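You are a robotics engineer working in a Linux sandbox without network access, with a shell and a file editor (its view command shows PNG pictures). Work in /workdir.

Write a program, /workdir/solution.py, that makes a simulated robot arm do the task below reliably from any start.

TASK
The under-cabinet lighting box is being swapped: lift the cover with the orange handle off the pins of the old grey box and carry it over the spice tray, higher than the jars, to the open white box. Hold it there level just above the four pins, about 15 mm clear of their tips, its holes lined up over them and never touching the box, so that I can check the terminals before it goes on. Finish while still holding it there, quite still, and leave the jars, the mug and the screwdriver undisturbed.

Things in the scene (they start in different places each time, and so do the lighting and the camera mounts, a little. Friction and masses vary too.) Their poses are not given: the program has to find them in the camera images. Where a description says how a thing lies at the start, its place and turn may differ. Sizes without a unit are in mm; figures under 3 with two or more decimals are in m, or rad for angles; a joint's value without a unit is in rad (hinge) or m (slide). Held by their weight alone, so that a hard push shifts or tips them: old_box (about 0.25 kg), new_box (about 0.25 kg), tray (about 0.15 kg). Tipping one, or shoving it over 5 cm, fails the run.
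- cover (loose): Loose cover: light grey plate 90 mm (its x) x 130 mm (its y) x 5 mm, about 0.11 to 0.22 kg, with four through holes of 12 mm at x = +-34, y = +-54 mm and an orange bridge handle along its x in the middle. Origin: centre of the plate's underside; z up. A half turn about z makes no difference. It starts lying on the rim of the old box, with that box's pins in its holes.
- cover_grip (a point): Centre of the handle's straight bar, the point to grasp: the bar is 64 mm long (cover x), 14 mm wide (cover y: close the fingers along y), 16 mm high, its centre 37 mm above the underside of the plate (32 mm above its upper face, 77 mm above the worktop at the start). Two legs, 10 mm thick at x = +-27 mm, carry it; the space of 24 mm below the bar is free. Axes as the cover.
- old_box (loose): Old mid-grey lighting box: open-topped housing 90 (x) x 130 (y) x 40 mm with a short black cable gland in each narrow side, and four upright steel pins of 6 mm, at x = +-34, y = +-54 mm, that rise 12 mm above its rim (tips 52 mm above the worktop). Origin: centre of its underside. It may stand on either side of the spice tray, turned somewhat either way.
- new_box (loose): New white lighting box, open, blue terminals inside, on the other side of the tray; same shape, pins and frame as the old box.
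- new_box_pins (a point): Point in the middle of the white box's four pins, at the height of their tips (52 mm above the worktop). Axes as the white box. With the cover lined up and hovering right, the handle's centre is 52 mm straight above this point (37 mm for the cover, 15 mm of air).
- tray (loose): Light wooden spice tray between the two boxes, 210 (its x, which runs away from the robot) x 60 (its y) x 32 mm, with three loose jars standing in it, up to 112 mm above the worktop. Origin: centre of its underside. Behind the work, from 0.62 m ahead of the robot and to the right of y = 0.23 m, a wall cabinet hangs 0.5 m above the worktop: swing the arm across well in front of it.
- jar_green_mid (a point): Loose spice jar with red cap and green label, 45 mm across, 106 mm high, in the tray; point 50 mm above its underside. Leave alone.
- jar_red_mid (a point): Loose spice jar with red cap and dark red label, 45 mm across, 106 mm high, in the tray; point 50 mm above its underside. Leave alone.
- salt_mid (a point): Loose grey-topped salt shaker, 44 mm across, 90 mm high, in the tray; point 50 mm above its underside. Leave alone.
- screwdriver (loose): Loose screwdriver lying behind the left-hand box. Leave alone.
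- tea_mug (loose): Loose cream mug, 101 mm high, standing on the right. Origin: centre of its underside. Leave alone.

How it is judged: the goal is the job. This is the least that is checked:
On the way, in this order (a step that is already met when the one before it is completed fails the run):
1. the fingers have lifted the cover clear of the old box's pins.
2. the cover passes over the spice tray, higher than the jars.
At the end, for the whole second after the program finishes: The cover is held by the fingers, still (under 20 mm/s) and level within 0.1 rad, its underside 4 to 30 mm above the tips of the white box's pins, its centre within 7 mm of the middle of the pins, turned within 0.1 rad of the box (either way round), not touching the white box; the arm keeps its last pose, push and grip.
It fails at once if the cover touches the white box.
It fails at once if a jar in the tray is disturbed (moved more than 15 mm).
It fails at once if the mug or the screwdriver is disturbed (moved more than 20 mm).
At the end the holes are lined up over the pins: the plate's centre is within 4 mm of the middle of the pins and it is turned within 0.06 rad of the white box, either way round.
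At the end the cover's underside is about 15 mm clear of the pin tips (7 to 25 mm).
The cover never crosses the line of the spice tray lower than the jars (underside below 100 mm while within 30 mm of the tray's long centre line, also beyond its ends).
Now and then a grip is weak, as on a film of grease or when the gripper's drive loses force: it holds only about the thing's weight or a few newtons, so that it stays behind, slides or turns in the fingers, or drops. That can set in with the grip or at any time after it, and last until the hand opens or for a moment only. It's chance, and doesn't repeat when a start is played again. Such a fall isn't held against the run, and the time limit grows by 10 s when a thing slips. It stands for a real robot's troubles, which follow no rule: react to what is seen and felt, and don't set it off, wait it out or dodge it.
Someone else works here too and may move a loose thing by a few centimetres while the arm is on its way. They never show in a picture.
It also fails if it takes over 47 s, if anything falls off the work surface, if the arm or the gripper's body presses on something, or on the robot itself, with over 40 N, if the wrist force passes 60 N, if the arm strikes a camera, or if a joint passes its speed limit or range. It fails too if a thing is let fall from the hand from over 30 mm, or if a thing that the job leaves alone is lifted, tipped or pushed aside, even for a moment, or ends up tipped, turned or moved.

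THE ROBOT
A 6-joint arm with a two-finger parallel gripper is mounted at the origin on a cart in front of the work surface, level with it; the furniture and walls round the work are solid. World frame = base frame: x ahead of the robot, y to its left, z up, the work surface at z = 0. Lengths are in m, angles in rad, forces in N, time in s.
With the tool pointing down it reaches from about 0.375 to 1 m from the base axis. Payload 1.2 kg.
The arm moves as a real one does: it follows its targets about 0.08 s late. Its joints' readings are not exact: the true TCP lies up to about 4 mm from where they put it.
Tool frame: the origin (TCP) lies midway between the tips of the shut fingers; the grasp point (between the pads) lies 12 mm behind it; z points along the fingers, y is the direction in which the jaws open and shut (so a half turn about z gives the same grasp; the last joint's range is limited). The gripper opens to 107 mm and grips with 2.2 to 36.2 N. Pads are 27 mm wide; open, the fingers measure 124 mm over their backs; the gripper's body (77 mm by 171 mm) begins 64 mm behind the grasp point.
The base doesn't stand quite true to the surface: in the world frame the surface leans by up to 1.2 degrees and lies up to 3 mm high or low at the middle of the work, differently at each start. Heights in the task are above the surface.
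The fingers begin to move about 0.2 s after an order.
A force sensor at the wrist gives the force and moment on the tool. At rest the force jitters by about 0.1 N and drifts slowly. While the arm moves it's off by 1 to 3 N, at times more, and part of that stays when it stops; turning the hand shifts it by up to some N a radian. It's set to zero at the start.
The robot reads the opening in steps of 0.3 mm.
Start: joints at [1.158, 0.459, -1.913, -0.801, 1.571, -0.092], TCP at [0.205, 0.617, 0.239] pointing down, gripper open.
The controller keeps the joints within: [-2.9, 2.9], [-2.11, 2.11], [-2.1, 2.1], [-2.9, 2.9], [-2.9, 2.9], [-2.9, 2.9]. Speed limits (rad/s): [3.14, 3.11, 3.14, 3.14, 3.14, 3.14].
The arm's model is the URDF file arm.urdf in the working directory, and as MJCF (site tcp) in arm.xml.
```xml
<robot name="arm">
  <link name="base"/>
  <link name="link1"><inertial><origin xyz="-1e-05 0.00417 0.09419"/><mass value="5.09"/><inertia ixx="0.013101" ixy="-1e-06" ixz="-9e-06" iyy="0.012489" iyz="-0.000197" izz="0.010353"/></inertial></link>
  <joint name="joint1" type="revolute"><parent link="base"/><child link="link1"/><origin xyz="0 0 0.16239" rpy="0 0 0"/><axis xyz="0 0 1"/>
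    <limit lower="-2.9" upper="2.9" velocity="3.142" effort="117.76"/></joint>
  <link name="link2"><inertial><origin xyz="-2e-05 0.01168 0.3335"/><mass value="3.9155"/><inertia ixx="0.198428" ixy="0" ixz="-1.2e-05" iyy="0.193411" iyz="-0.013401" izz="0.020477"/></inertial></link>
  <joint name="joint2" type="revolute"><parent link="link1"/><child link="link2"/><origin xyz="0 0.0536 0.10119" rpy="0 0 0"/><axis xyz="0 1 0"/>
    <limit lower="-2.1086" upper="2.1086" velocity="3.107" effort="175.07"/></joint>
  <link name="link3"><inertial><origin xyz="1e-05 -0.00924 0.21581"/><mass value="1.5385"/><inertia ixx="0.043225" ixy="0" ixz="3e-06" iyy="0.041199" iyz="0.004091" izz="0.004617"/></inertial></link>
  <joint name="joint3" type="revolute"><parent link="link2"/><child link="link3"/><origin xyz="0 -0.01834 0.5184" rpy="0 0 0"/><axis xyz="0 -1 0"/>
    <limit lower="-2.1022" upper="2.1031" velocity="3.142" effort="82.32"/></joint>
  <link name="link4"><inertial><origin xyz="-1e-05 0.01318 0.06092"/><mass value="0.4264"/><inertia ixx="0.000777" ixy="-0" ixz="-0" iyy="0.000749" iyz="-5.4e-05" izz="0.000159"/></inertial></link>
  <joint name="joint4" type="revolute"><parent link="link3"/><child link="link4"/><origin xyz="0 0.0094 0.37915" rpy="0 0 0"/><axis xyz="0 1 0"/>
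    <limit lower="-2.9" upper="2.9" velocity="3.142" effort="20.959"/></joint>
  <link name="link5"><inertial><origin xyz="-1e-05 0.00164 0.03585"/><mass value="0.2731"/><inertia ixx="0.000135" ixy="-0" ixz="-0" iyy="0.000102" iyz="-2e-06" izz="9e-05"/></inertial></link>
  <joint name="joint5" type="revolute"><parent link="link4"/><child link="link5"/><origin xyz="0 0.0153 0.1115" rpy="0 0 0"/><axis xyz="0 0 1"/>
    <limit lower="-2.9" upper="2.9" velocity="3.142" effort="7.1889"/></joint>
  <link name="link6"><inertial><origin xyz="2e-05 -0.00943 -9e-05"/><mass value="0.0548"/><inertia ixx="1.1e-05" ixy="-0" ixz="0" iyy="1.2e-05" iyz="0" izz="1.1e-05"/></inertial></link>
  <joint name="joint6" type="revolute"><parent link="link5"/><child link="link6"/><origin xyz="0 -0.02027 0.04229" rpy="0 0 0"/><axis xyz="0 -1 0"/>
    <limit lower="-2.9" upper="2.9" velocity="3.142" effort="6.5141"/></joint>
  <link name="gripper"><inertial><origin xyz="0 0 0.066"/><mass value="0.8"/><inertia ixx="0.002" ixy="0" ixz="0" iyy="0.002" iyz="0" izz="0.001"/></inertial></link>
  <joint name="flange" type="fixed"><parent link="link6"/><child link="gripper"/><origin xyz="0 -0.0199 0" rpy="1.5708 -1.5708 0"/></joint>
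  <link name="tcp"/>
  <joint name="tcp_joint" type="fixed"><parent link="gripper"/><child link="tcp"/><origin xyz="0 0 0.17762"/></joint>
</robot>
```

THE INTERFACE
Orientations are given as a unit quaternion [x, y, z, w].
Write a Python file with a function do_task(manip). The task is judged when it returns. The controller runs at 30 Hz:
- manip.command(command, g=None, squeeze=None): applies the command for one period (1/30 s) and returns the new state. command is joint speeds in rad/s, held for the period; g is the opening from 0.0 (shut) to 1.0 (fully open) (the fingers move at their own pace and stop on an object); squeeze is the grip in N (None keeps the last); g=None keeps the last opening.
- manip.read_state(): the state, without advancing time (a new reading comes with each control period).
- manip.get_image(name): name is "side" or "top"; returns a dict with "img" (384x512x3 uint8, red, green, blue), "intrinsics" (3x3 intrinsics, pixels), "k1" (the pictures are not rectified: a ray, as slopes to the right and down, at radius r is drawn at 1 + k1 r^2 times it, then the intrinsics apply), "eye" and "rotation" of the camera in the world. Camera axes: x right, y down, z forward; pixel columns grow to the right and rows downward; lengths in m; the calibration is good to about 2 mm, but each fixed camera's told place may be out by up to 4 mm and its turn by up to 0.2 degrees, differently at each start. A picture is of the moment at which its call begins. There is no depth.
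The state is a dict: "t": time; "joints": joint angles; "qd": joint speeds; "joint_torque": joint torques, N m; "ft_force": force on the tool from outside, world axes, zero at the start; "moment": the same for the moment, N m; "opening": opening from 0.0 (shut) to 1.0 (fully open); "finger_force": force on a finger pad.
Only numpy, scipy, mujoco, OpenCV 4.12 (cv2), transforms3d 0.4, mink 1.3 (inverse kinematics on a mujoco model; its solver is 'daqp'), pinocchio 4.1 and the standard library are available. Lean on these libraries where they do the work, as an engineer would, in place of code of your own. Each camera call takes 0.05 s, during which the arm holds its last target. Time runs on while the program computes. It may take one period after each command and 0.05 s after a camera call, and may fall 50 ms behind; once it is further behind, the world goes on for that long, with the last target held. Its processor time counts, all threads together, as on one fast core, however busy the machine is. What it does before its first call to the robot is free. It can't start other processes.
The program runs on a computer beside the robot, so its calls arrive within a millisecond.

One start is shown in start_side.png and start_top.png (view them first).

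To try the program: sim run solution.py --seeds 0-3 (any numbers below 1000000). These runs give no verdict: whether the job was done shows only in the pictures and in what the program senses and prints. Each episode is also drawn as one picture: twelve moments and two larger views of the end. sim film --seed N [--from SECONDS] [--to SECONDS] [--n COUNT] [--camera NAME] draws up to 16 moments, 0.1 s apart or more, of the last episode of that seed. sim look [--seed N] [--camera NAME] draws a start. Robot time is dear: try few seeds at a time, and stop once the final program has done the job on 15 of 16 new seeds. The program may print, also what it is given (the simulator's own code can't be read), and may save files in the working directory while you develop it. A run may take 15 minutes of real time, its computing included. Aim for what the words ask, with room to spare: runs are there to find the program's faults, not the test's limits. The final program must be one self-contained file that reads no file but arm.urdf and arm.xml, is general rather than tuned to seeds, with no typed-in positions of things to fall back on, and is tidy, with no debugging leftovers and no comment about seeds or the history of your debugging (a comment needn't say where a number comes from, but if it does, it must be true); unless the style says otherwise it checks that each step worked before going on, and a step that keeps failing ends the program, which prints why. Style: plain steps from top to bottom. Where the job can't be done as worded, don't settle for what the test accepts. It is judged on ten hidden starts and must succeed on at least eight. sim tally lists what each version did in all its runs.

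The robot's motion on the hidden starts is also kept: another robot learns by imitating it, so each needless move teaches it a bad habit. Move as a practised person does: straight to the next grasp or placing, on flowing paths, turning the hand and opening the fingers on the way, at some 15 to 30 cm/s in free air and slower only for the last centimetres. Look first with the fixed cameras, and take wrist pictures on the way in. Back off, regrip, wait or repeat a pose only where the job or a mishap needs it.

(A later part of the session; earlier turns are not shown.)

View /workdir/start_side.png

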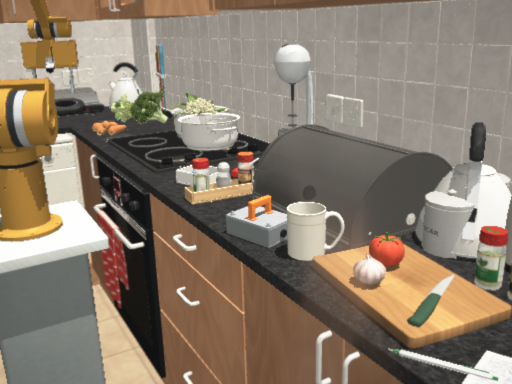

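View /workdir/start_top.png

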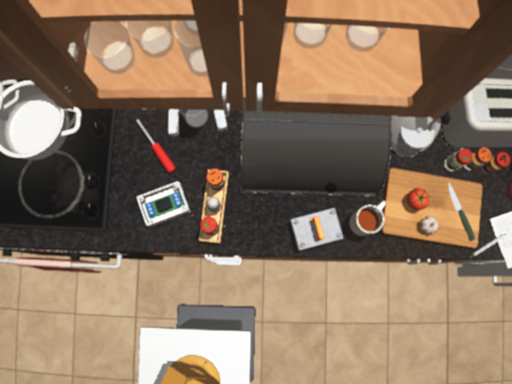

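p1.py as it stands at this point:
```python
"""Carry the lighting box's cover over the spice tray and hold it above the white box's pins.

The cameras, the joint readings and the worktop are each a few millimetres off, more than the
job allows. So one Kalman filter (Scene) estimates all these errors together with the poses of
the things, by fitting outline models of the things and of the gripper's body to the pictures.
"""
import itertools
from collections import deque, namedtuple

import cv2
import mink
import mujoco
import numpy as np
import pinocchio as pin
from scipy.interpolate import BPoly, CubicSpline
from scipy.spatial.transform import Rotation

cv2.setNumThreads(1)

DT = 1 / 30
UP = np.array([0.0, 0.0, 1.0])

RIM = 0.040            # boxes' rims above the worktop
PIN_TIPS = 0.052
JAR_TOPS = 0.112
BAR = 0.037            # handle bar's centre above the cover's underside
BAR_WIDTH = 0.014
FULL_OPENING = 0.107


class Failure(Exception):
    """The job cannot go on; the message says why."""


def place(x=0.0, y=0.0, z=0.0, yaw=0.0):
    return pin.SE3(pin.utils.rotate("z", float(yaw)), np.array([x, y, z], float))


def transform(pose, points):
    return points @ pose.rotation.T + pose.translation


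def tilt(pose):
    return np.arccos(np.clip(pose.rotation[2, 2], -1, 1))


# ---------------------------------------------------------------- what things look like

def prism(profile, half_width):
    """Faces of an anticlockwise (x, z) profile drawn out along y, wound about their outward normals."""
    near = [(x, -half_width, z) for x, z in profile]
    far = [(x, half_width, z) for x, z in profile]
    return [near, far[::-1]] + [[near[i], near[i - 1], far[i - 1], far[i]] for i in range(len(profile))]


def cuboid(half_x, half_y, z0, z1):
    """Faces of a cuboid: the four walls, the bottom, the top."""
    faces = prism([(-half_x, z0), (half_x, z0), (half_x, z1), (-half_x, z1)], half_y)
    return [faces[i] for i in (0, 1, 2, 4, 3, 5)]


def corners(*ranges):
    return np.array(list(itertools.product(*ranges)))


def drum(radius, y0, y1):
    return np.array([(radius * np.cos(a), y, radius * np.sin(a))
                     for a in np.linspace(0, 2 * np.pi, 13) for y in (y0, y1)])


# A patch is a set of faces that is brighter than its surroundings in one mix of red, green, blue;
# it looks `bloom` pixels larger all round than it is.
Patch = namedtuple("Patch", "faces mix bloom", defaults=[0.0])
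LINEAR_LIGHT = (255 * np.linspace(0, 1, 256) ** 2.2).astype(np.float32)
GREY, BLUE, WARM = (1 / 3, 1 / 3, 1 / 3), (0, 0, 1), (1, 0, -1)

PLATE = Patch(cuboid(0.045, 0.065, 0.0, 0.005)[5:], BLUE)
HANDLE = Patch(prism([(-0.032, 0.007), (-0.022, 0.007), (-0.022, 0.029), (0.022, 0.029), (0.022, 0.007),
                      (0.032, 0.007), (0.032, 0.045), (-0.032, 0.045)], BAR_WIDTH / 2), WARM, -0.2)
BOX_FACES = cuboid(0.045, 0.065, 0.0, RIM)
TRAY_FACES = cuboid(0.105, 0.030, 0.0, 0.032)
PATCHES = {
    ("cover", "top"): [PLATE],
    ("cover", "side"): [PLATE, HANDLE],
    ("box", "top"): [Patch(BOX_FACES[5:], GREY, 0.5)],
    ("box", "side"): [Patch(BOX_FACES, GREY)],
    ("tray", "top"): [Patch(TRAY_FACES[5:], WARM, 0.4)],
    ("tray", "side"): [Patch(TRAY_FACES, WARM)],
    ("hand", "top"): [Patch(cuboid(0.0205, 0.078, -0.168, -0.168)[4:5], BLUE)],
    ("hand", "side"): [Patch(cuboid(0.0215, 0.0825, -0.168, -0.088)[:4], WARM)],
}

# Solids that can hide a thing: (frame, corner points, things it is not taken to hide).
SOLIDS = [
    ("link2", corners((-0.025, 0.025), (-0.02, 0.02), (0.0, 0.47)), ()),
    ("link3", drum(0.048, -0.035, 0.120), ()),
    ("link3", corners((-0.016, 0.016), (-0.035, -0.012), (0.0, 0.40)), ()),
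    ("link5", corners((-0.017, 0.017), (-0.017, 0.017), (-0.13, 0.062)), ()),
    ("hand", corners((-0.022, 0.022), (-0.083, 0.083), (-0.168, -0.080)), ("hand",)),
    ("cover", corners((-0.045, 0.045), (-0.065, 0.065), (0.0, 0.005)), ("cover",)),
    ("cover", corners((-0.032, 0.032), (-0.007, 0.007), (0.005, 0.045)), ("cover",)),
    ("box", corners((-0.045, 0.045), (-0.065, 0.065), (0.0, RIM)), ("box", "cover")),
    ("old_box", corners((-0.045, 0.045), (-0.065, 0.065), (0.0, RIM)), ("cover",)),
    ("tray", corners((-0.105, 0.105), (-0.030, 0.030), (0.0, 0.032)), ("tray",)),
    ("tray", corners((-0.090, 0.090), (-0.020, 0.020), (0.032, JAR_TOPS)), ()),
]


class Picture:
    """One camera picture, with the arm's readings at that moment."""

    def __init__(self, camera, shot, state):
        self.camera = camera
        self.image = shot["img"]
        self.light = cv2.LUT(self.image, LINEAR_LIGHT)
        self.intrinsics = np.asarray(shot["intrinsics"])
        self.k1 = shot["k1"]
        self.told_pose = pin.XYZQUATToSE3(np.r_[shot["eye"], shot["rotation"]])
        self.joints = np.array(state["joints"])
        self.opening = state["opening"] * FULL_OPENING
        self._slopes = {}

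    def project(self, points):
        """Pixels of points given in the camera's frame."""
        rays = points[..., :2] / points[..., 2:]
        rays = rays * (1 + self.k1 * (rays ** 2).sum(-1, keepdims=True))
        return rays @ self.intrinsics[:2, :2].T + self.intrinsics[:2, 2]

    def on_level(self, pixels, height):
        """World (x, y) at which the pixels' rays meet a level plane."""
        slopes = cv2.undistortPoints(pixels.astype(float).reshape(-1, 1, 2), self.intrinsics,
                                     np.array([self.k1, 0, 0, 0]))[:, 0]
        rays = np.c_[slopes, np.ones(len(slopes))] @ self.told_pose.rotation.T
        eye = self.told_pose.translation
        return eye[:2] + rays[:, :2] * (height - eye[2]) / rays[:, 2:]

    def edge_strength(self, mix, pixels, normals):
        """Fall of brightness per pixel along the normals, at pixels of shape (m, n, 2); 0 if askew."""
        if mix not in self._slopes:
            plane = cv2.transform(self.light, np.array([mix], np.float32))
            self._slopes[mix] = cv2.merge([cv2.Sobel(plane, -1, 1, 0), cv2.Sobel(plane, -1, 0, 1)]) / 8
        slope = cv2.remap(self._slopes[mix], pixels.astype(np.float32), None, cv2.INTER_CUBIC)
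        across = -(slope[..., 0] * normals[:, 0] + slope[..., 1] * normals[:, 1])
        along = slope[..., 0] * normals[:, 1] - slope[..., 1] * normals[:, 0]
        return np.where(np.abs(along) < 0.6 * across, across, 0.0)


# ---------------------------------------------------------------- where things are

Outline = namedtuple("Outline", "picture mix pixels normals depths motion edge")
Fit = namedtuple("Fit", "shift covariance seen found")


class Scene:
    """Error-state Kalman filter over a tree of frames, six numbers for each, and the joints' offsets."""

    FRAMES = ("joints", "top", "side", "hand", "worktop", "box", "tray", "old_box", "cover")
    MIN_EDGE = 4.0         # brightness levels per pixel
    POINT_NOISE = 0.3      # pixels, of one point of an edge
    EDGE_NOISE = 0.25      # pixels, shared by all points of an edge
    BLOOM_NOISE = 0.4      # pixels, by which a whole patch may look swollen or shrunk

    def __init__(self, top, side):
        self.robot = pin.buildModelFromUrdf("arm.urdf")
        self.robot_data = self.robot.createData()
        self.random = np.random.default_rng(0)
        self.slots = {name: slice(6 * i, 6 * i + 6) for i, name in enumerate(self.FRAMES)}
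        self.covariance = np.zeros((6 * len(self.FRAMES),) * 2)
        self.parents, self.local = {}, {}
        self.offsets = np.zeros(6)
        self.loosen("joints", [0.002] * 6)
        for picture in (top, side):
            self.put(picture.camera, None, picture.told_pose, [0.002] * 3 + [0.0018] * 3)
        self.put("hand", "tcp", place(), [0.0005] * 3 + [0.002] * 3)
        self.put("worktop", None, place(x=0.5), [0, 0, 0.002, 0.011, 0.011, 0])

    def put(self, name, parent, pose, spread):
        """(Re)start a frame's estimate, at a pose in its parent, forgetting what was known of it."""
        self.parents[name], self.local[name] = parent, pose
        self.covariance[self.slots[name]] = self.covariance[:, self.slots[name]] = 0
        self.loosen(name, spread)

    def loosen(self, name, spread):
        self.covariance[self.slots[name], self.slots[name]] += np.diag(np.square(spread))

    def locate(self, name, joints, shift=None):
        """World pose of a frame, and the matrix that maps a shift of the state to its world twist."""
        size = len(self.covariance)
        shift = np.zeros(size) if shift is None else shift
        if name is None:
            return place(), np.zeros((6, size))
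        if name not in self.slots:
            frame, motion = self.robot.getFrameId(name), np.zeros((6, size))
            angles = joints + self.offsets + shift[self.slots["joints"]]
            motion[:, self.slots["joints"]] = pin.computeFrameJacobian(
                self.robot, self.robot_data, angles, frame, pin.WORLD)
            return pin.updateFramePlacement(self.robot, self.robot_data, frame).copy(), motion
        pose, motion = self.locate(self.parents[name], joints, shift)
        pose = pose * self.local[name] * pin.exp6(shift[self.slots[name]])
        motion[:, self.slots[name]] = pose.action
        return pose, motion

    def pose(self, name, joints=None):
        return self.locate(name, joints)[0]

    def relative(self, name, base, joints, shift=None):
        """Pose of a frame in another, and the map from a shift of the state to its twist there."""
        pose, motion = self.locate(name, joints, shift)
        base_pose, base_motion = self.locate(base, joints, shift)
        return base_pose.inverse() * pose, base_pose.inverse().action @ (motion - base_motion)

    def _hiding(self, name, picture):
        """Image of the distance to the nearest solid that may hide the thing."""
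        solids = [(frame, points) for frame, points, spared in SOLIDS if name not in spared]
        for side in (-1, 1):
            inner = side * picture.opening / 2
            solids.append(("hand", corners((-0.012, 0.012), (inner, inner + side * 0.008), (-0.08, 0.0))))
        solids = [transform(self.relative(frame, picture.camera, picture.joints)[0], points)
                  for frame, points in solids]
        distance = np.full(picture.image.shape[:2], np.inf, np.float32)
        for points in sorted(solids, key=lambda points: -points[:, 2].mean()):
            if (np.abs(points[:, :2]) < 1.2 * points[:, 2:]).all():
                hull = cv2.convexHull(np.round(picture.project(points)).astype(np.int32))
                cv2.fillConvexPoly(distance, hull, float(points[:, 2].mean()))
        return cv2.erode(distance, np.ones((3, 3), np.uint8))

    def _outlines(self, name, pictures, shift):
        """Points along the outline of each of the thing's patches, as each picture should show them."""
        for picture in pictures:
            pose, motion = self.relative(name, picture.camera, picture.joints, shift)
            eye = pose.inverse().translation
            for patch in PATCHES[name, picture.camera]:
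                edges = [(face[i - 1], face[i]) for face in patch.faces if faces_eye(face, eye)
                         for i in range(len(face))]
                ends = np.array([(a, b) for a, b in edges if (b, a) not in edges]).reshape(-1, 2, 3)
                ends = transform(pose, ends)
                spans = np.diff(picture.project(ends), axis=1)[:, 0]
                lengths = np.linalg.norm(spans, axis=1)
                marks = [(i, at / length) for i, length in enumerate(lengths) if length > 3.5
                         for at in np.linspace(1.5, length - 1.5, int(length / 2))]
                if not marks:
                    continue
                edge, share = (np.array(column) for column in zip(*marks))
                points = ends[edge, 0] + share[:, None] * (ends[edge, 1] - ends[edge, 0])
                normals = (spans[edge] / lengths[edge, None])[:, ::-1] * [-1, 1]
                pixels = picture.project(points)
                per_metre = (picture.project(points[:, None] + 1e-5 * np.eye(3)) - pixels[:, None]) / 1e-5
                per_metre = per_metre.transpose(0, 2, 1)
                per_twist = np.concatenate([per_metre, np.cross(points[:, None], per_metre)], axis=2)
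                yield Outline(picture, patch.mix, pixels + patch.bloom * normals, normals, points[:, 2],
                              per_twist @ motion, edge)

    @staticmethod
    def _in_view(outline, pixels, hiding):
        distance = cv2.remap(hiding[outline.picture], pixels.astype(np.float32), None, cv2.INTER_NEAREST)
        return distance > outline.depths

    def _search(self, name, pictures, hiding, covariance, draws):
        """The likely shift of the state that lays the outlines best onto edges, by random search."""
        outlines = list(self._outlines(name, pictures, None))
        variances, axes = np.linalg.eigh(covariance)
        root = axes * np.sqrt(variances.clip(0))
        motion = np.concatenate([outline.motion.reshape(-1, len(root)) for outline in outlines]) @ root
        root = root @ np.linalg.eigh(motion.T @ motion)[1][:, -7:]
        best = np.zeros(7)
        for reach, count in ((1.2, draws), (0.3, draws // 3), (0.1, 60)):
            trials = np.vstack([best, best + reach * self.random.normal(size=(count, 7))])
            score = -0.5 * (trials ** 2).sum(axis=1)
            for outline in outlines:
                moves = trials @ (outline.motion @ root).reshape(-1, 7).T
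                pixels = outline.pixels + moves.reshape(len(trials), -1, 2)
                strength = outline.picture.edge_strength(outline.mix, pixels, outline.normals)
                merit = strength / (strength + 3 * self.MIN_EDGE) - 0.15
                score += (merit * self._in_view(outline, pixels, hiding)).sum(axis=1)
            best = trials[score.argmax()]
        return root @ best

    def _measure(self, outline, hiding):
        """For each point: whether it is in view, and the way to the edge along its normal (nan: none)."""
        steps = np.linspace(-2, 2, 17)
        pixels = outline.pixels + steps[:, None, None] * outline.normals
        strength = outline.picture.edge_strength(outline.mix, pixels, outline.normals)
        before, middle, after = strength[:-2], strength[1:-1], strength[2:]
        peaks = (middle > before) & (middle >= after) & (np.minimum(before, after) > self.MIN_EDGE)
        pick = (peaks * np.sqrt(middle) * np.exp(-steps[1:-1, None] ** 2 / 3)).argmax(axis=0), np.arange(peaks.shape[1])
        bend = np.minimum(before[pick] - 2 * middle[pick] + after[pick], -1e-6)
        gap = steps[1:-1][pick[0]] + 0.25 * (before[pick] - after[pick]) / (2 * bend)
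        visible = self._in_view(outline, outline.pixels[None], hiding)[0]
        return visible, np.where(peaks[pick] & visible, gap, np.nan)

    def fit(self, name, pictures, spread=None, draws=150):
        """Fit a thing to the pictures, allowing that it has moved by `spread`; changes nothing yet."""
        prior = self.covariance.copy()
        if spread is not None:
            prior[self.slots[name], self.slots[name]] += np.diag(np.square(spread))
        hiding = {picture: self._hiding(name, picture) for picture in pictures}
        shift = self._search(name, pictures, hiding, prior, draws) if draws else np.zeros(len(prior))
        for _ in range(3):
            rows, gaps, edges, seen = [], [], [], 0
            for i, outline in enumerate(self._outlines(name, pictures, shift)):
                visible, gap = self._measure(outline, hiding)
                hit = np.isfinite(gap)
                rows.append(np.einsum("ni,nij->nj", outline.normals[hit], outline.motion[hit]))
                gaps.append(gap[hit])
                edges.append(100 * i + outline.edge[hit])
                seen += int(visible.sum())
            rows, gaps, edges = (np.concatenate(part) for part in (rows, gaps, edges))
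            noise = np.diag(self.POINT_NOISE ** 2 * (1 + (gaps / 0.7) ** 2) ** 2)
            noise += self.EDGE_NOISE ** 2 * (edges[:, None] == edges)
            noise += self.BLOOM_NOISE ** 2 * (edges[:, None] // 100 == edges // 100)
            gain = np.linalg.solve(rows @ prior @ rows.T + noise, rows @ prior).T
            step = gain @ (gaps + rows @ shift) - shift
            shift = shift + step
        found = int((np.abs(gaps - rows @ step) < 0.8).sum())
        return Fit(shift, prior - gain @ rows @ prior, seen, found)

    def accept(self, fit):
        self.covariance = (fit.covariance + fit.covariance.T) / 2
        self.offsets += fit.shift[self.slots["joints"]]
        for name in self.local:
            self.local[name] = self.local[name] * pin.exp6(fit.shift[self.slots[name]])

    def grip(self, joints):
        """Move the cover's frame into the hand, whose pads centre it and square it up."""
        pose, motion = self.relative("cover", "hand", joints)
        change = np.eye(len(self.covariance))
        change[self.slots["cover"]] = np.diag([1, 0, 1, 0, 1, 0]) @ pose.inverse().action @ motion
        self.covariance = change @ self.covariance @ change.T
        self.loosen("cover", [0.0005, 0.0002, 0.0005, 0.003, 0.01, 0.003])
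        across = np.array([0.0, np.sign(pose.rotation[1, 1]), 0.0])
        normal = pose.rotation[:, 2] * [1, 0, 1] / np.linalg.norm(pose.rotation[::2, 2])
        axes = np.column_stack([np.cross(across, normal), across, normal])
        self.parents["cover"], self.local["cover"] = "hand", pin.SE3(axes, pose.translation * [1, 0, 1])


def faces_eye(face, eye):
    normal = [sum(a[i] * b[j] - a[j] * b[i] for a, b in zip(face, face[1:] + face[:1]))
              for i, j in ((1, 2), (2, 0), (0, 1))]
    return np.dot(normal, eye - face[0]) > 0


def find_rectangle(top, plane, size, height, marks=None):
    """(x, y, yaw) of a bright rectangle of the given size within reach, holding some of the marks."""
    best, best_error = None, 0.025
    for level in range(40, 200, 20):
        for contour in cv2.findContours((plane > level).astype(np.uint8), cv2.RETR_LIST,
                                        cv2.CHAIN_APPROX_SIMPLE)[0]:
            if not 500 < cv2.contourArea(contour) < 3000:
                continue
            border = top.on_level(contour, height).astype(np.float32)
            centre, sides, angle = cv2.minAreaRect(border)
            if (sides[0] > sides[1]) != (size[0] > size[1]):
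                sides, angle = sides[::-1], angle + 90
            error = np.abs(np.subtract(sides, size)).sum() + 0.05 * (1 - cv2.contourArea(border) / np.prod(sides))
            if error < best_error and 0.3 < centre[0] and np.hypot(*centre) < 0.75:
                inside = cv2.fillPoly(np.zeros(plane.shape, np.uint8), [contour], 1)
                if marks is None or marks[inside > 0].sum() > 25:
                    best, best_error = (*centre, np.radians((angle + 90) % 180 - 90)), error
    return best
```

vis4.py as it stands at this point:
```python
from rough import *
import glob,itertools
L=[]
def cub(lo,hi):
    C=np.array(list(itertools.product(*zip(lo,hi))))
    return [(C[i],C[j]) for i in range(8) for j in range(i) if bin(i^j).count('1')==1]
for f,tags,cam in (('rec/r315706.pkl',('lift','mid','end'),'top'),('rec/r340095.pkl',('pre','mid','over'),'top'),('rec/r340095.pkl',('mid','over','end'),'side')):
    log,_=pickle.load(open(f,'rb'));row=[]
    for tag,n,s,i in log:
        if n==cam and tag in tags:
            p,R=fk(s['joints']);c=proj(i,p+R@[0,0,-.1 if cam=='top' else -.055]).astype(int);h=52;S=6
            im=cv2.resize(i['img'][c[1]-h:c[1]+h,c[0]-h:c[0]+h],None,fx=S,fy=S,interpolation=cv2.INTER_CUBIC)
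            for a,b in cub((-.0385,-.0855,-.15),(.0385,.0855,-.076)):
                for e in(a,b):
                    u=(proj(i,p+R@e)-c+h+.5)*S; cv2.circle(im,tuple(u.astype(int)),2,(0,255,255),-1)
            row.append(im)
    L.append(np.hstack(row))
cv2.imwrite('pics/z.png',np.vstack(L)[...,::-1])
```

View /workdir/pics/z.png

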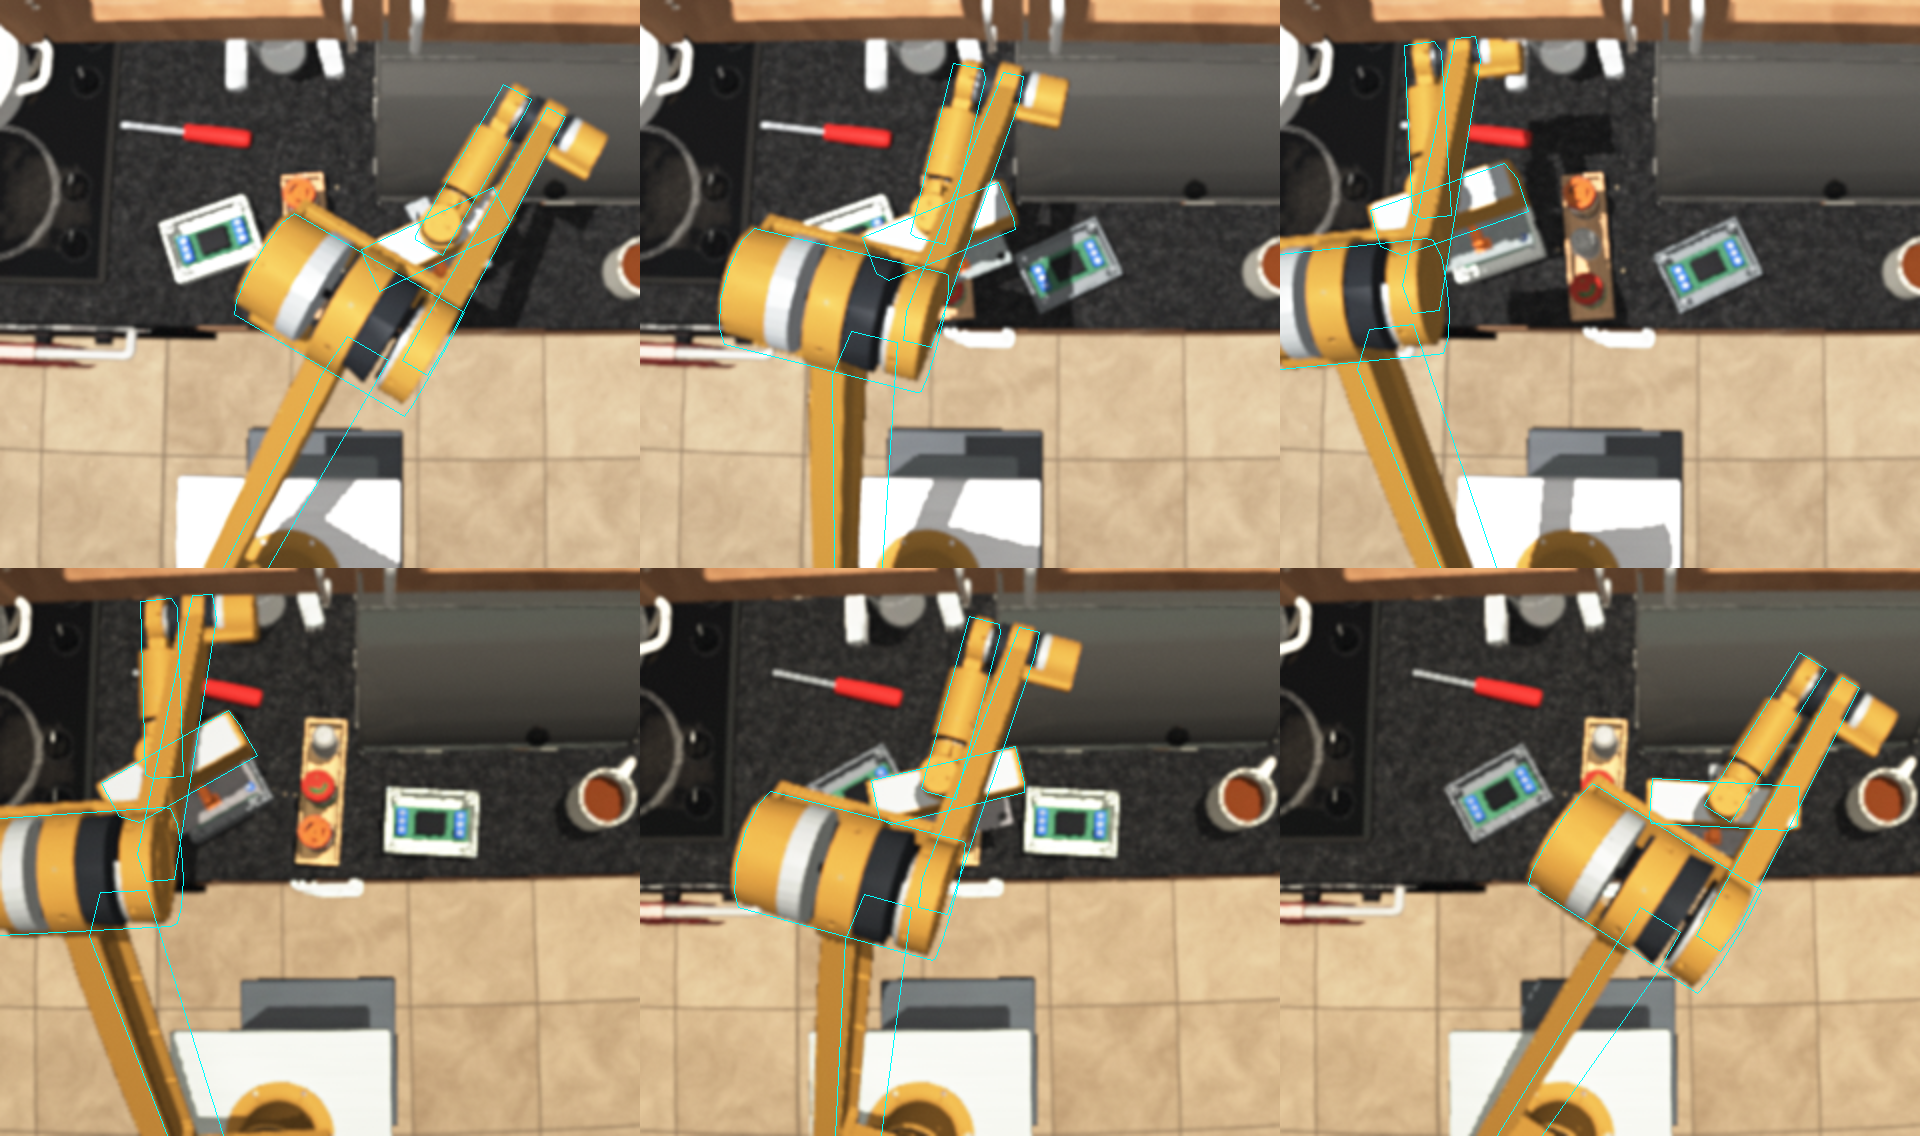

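```bash
cd /workdir; python - <<'E'
s=open('p1.py').read()
s=s.replace('corners((-0.025, 0.025), (-0.02, 0.02), (0.0, 0.47))','corners((-0.025, 0.025), (0.005, 0.035), (0.0, 0.47))').replace('drum(0.048','drum(0.052').replace('corners((-0.017, 0.017), (-0.017, 0.017), (-0.13, 0.062))','corners((-0.019, 0.019), (-0.019, 0.021), (-0.13, 0.064))')
a=s.index('PATCHES = {');b=s.index('# Solids that')
s=s[:a]+'''
# A view is a frame and the patches to fit to it, by camera.
View = namedtuple("View", "frame top side")
COVER = View("cover", [PLATE], [PLATE, HANDLE])
SHADED_COVER = View("cover", [PLATE], [HANDLE])
FALLEN_COVER = View("cover", [PLATE, HANDLE], [PLATE, HANDLE])
BOX = View("box", [Patch(BOX_FACES[5:], GREY, 0.5)], [Patch(BOX_FACES, GREY)])
SHADED_BOX = View("box", [Patch(BOX_FACES, GREY)], BOX.side)
TRAY = View("tray", [Patch(TRAY_FACES[5:], WARM, 0.4)], [Patch(TRAY_FACES, WARM)])
HAND = View("hand", [Patch(cuboid(0.0205, 0.078, -0.168, -0.168)[4:5], BLUE)],
            [Patch(cuboid(0.0225, 0.0835, -0.169, -0.088)[:4], WARM)])

'''+s[b:]
s=s.replace('def _outlines(self, name,','def _outlines(self, view,').replace('self.relative(name, picture.camera, picture.joints, shift)','self.relative(view.frame, picture.camera, picture.joints, shift)').replace('PATCHES[name, picture.camera]','getattr(view, picture.camera)')
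s=s.replace('def _search(self, name,','def _search(self, view,').replace('self._outlines(name,','self._outlines(view,').replace('self._search(name,','self._search(view,').replace('def fit(self, name, pictures','def fit(self, view, pictures')
s=s.replace('prior[self.slots[name], self.slots[name]] +=','prior[self.slots[view.frame], self.slots[view.frame]] +=').replace('self._hiding(name, picture) for','self._hiding(view.frame, picture) for')
s=s.replace('Fit = namedtuple("Fit", "shift covariance seen found")','''

class Fit(namedtuple("Fit", "shift covariance seen found")):
    """A proposed update, with the number of outline points in view and of those found on an edge."""

    def supported(self, points, share):
        return self.found >= max(points, share * self.seen)''')
open('p1.py','w').write(s)
E
cat > p2.py <<'E'


# ---------------------------------------------------------------- moving the arm

def smoothstep(share):
    share = np.clip(share, 0, 1)
    return share * share * (3 - 2 * share)


def distances(points):
    return np.r_[0, np.cumsum(np.linalg.norm(np.diff(points, axis=0), axis=1))]


def bezier(*controls):
    return BPoly(np.array(controls)[:, None], [0, 1])(np.linspace(0, 1, 60))


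def spaced(*curves):
    """Points about 8 mm apart along the joined curves."""
    points = np.vstack(curves)
    along = distances(points)
    at = np.linspace(0, along[-1], max(int(along[-1] / 0.008), 5) + 1)
    return np.column_stack([np.interp(at, along, column) for column in points.T])


class Arm:
    """Plans the hand's moves, in the scene's corrected coordinates, and plays them period by period."""

    SPEED = 0.27           # m/s in free air
    ACCELERATION = 0.7
    JOINT_SPEED = 2.1
    SQUEEZE = 30.0

    def __init__(self, manip):
        self.manip = manip
        self.scene = None
        model = mujoco.MjModel.from_xml_path("arm.xml")
        self.configuration = mink.Configuration(model)
        self.limits = [mink.ConfigurationLimit(model, min_distance_from_limits=0.02)]
        self.pose_task = mink.FrameTask("tcp", "site", 1.0, 0.3)
        self.point_task = mink.FrameTask("tcp", "site", 1.0, 0.0)
        self.wrist_task = mink.PostureTask(model, [0, 0, 0, 1, 1, 1])
        self.state = manip.read_state()
        self.target = np.array(self.state["joints"])
        self.plan = deque()
        self.jaws = None

    @property
    def joints(self):
        return np.array(self.state["joints"])

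    @property
    def opening(self):
        return self.state["opening"] * FULL_OPENING

    def hand(self, joints=None):
        """Pose of the hand at the given joint angles, by default at their present target."""
        return self.scene.pose("hand", self.target if joints is None else joints)

    def solve(self, guess, pose, keep_wrist=False):
        """Joint angles for a pose of the hand; with keep_wrist, for its position alone."""
        tasks = [self.point_task, self.wrist_task] if keep_wrist else [self.pose_task]
        tasks[0].set_target(mink.SE3.from_matrix((pose * self.scene.local["hand"].inverse()).homogeneous))
        self.configuration.update(guess + self.scene.offsets)
        self.wrist_task.set_target(self.configuration.q)
        for _ in range(40):
            step = mink.solve_ik(self.configuration, tasks, 1.0, "daqp", 1e-6, limits=self.limits)
            self.configuration.integrate_inplace(step, 1.0)
            if np.abs(step).max() < 0.003:
                break
        if np.linalg.norm(tasks[0].compute_error(self.configuration)[:3]) > 0.001:
            raise Failure(f"the hand cannot reach {pose.translation.round(3)}")
        return self.configuration.q - self.scene.offsets

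    def _schedule(self, path, points, gentle_start):
        """Time a joint path: limited speed and acceleration, slow for the last centimetres."""
        along = distances(points)
        turns = np.abs(np.diff(path, axis=0)).max(axis=1) * self.SPEED / self.JOINT_SPEED
        length = np.r_[0, np.cumsum(np.maximum(np.diff(along), turns) + 1e-6)]
        at = np.linspace(0, length[-1], 300)
        near = np.minimum(at[-1] - at, at if gentle_start else np.inf)
        ramp = np.sqrt(2 * self.ACCELERATION * np.minimum(at, at[-1] - at))
        speed = np.minimum(np.minimum(self.SPEED, 0.04 + 2.2 * near), ramp)
        times = np.r_[0, np.cumsum(2 * np.diff(at) / (speed[1:] + speed[:-1]))]
        ticks = np.interp(np.arange(0, times[-1] + DT, DT), times, at)
        window = np.hanning(8)[1:-1]
        ticks = np.convolve(np.pad(ticks, 4, "edge"), window / window.sum(), "valid")
        self.plan = deque(CubicSpline(length, path)(ticks))

    def plan_move(self, points, goal, turn_span=(0.0, 1.0), gentle_start=False):
        """Plan along the points to the goal pose, turning the hand over the given part of the way."""
        start = self.hand().rotation
        turn = pin.log3(start.T @ goal.rotation)
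        shares = smoothstep((np.linspace(0, 1, len(points)) - turn_span[0]) / np.ptp(turn_span))
        path = [self.target]
        for point, share in zip(points[1:], shares[1:]):
            path.append(self.solve(path[-1], pin.SE3(start @ pin.exp3(share * turn), point)))
        self._schedule(np.array(path), points, gentle_start)

    def plan_fold(self, points, goal):
        """Plan along the points while the wrist folds back under the forearm.

        With the wrist stretched outward, as at the start, the elbow's range keeps a hand that
        points down 0.6 m from the base, beyond the boxes.
        """
        bearing = np.arctan2(goal.translation[1], goal.translation[0])
        folded = self.solve(np.array([bearing, 0.9, -1.5, 2.3, -np.pi / 2, bearing]), goal)
        along = distances(points)
        fold = smoothstep(along / min(along[-1] - 0.11, 0.56))
        upright = pin.SE3(goal.rotation, points[np.argmax(fold == 1)])
        wrist = self.solve(folded, upright)[3:]
        path = [self.target]
        for point, share in zip(points[1:], fold[1:]):
            guess = np.r_[path[-1][:3], self.target[3:] + share * (wrist - self.target[3:])]
            path.append(self.solve(guess if share < 1 else path[-1], pin.SE3(goal.rotation, point), share < 1))
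        self._schedule(np.array(path), points, False)

    def steer(self, goal):
        """Bend the rest of the plan so that it ends at a corrected goal."""
        if self.plan:
            path = np.array(self.plan)
            shares = smoothstep(np.arange(1, len(path) + 1) / max(0.6 * len(path), 1))
            self.plan = deque(path + shares[:, None] * (self.solve(path[-1], goal) - path[-1]))

    def way_left(self):
        """Straight distance from the hand's target to the end of the plan."""
        end = self.plan[-1] if self.plan else self.target
        return np.linalg.norm(self.hand(end).translation - self.hand().translation)

    def step(self, count=1):
        for _ in range(count):
            target = self.plan.popleft() if self.plan else self.target
            self.state = self.manip.command((target - self.target) / DT, self.jaws, self.SQUEEZE)
            self.target = target

    def run(self, until=lambda: False, watch=lambda: None):
        while self.plan and not until():
            self.step()
            watch()

    def brake(self, periods=5):
        """Come to rest along the planned path."""
        if self.plan:
            path = np.vstack([self.target, self.plan])
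            at = np.cumsum(np.linspace(1, 0, periods + 2)[1:-1])
            self.plan = deque(np.column_stack([np.interp(at, np.arange(len(path)), joint) for joint in path.T]))
            self.run()

    def settle(self):
        for _ in range(15):
            if np.abs(self.state["qd"]).max() < 0.012:
                break
            self.step()

    def picture(self, camera):
        self.step()
        state = self.manip.read_state()
        return Picture(camera, self.manip.get_image(camera), state)


# ---------------------------------------------------------------- the job

HOVER = 0.015          # cover's underside above the pin tips
CARRY = 0.145          # cover's underside above the worktop, over the jars
GRIP_DEPTH = 0.014     # bar's centre behind the fingertips
JAWS_OPEN = 0.45
FRONT_LANE = 0.43      # x at which the folded wrist passes well in front of the wall cabinet
ATTEMPTS = 4

# Spreads (x, y, z, roll, pitch, yaw) of how far a thing may be from where it is believed to be.
FIRST_GUESS = (0.004, 0.004, 0, 0, 0, 0.04)
MOVED = (0.025, 0.025, 0, 0, 0, 0.15)
ASKEW = (0.003, 0.003, 0.004, 0.05, 0.05, 0.04)
FALLEN = (0.006, 0.006, 0.025, 0.15, 0.15, 0.08)
SLID = (0.005, 0, 0.007, 0, 0.12, 0)


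class Mishap(Exception):
    """A step did not work out, but can be tried again."""


def find_cover(top, height):
    red, _, blue = cv2.split(top.image.astype(np.int16))
    return find_rectangle(top, np.maximum(red, blue), (0.090, 0.130), height + 0.005, red - blue > 90)


def find_box(top):
    red, _, blue = cv2.split(top.image.astype(np.int16))
    return find_rectangle(top, blue, (0.090, 0.130), RIM, (blue - red > 70) & (blue > 170))


def find_tray(top):
    return find_rectangle(top, top.image[..., 0], (0.210, 0.060), 0.032)


def stand(scene, name, spot, height=0.0):
    """Start a thing's estimate at a spot (x, y, yaw) on the worktop."""
    if spot is None:
        raise Failure(f"the top camera does not show the {name}")
    x, y, _ = scene.pose("worktop").actInv(np.array([spot[0], spot[1], 0.0]))
    scene.put(name, "worktop", place(x, y, height, spot[2]), FIRST_GUESS)


def survey(arm):
    """Find the cover, the white box and the tray, and with them the lie of the worktop."""
    top, side = arm.picture("top"), arm.picture("side")
    scene = arm.scene = Scene(top, side)
    cover = find_cover(top, RIM)
    stand(scene, "cover", cover, RIM)
    stand(scene, "old_box", cover)
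    stand(scene, "box", find_box(top))
    stand(scene, "tray", find_tray(top))
    views = sorted((COVER, BOX, TRAY), key=lambda view: scene.pose(view.frame).translation[1])
    for view in views:
        fit = scene.fit(view, [top])
        if not fit.supported(25, 0.5):
            raise Failure(f"the outline of the {view.frame} does not fit the top picture")
        scene.accept(fit)
    for view in views:
        fit = scene.fit(view, [side])
        if fit.supported(6, 0.5):
            scene.accept(fit)
    return scene


def sight_hand(scene, pictures):
    """Tie the joint readings to the cameras, from the gripper's body where it shows."""
    scene.loosen("hand", [0.0002] * 3 + [0.0005] * 3)
    for picture in pictures:
        fit = scene.fit(HAND, [picture])
        if fit.supported(14, 0.5):
            scene.accept(fit)


def look(arm, *cameras):
    """Take pictures without stopping, and sight the hand in them."""
    pictures = []
    for camera in cameras:
        arm.step(2 if pictures else 0)
        pictures.append(arm.picture(camera))
        sight_hand(arm.scene, pictures[-1:])
    return pictures


def facing_ahead(pose):
    """Of a pose and its half turn about z, the one whose x axis points away from the robot."""
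    return pose if pose.rotation[0, 0] >= 0 else pose * place(yaw=np.pi)


def grasp_pose(scene):
    return facing_ahead(scene.pose("cover")) * pin.SE3(np.diag([-1.0, 1.0, -1.0]), (BAR - GRIP_DEPTH) * UP)


def holding_at(scene, cover_pose):
    """Pose of the hand that puts the held cover at a pose, either way round."""
    poses = [cover_pose * place(yaw=yaw) * scene.local["cover"].inverse() for yaw in (0, np.pi)]
    return min(poses, key=lambda pose: pose.rotation[0, 0])


def hover_pose(scene):
    return holding_at(scene, scene.pose("box") * place(z=PIN_TIPS + HOVER))


def cruise_height(scene):
    """Height of the fingertips at which they, and the cover if they hold it, pass well over the jars."""
    below = scene.local["cover"].translation[2] if scene.parents["cover"] == "hand" else BAR - GRIP_DEPTH
    return scene.pose("tray").translation[2] + CARRY + (-below if scene.parents["cover"] == "hand" else below)


def route(scene, start, end):
    """Points from start to end: an arch over the tray if they lie on either side of it, else a low hop."""
    tray = facing_ahead(scene.pose("tray"))
    sides = [tray.actInv(point)[1] for point in (start, end)]
    high = cruise_height(scene)
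    if sides[0] * sides[1] > 0 and np.linalg.norm((end - start)[:2]) < 0.07:
        return spaced(bezier(start, np.r_[end[:2], max(start[2], end[2] + 0.02)], end))
    middle = np.r_[(start + end)[:2] / 2, high]
    middle[0] = min(middle[0], FRONT_LANE + 0.05)
    heading = np.array([0.0, np.sign(end[1] - start[1]), 0.0])
    halves = []
    for point, way in ((start, -heading), (end, heading)):
        clear = point + UP * np.clip(high - point[2] - 0.07, 0, 0.03)
        reach = abs(middle[1] - point[1])
        corner = np.r_[0.5 * (point[0] + middle[0]), point[1], high]
        halves.append(np.vstack([point, bezier(clear, 0.3 * clear + 0.7 * np.r_[point[:2], high], corner,
                                               middle + 0.6 * reach * way, middle)]))
    return spaced(halves[0], halves[1][::-1])
E
cat > t6.py <<'E'
import pickle,numpy as np
log,st=pickle.load(open('rec/r315706.pkl','rb'))
for q,s in st:
    if 7.7<s['t']<8.8: print(round(s['t'],2),round(s['opening'],3),round(s['finger_force'],1),s['ft_force'].round(1),np.abs(s['qd']).max().round(4))
print([round(l[2]['t'],3) for l in log])
E
python t6.py
```

```text
7.73 0.449 0.0 [-4.5 -6.7  0.2] 0.0031
7.77 0.449 0.0 [-4.5 -6.8  0.1] 0.0034
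7.9 0.449 0.0 [-4.6 -6.6  0. ] 0.0027
7.93 0.449 0.0 [-4.4 -6.6  0. ] 0.0031
7.97 0.449 0.0 [-4.6 -6.8 -0. ] 0.0044
8.0 0.449 0.0 [-4.6 -6.7  0.1] 0.003
8.03 0.449 0.0 [-4.7 -7.  -0. ] 0.003
8.07 0.449 0.0 [-4.6 -6.8  0.1] 0.0036
8.1 0.428 0.0 [-4.3 -6.6  0.2] 0.0041
8.13 0.383 0.0 [-4.4 -6.9 -0.2] 0.0018
8.17 0.328 0.0 [-4.6 -6.8  0.1] 0.0021
8.2 0.267 0.0 [-4.4 -6.9 -0. ] 0.0041
8.23 0.206 0.0 [-4.4 -6.8  0.2] 0.0026
8.27 0.14 0.1 [-4.6 -6.3 -0.4] 0.0126
8.3 0.129 30.0 [-4.3 -6.9  0.4] 0.0033
8.33 0.129 30.0 [-4.5 -7.1 -0. ] 0.0031
8.37 0.129 30.0 [-4.6 -6.8 -0.1] 0.0032
8.4 0.129 30.0 [-4.6 -6.9 -0.1] 0.0029
8.43 0.129 30.0 [-4.6 -6.9  0. ] 0.0024
8.47 0.129 30.0 [-4.7 -6.7  0.1] 0.0031
8.5 0.129 30.0 [-4.4 -6.6 -0. ] 0.0029
8.53 0.129 30.0 [-4.6 -6.6  0.1] 0.0035
8.57 0.129 30.0 [-4.5 -6.7  0.1] 0.0013
8.6 0.129 30.0 [-4.6 -6.7  0.1] 0.0051
8.63 0.129 30.0 [-4.5 -6.8 -0.2] 0.0045
8.67 0.129 30.0 [-4.6 -6.9 -0. ] 0.0033
8.7 0.129 30.0 [-4.5 -6.7 -0. ] 0.004
8.73 0.129 30.0 [-4.4 -6.8  0.1] 0.0042
8.77 0.129 30.0 [-4.6 -6.7 -0.1] 0.003
[0.0, 0.05, 6.667, 6.717, 7.767, 7.817, 8.867, 8.917, 9.767, 9.817, 10.867, 10.917, 11.967, 12.017, 12.367, 12.417, 13.667, 13.717, 14.567, 14.617, 15.667, 15.717]
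```

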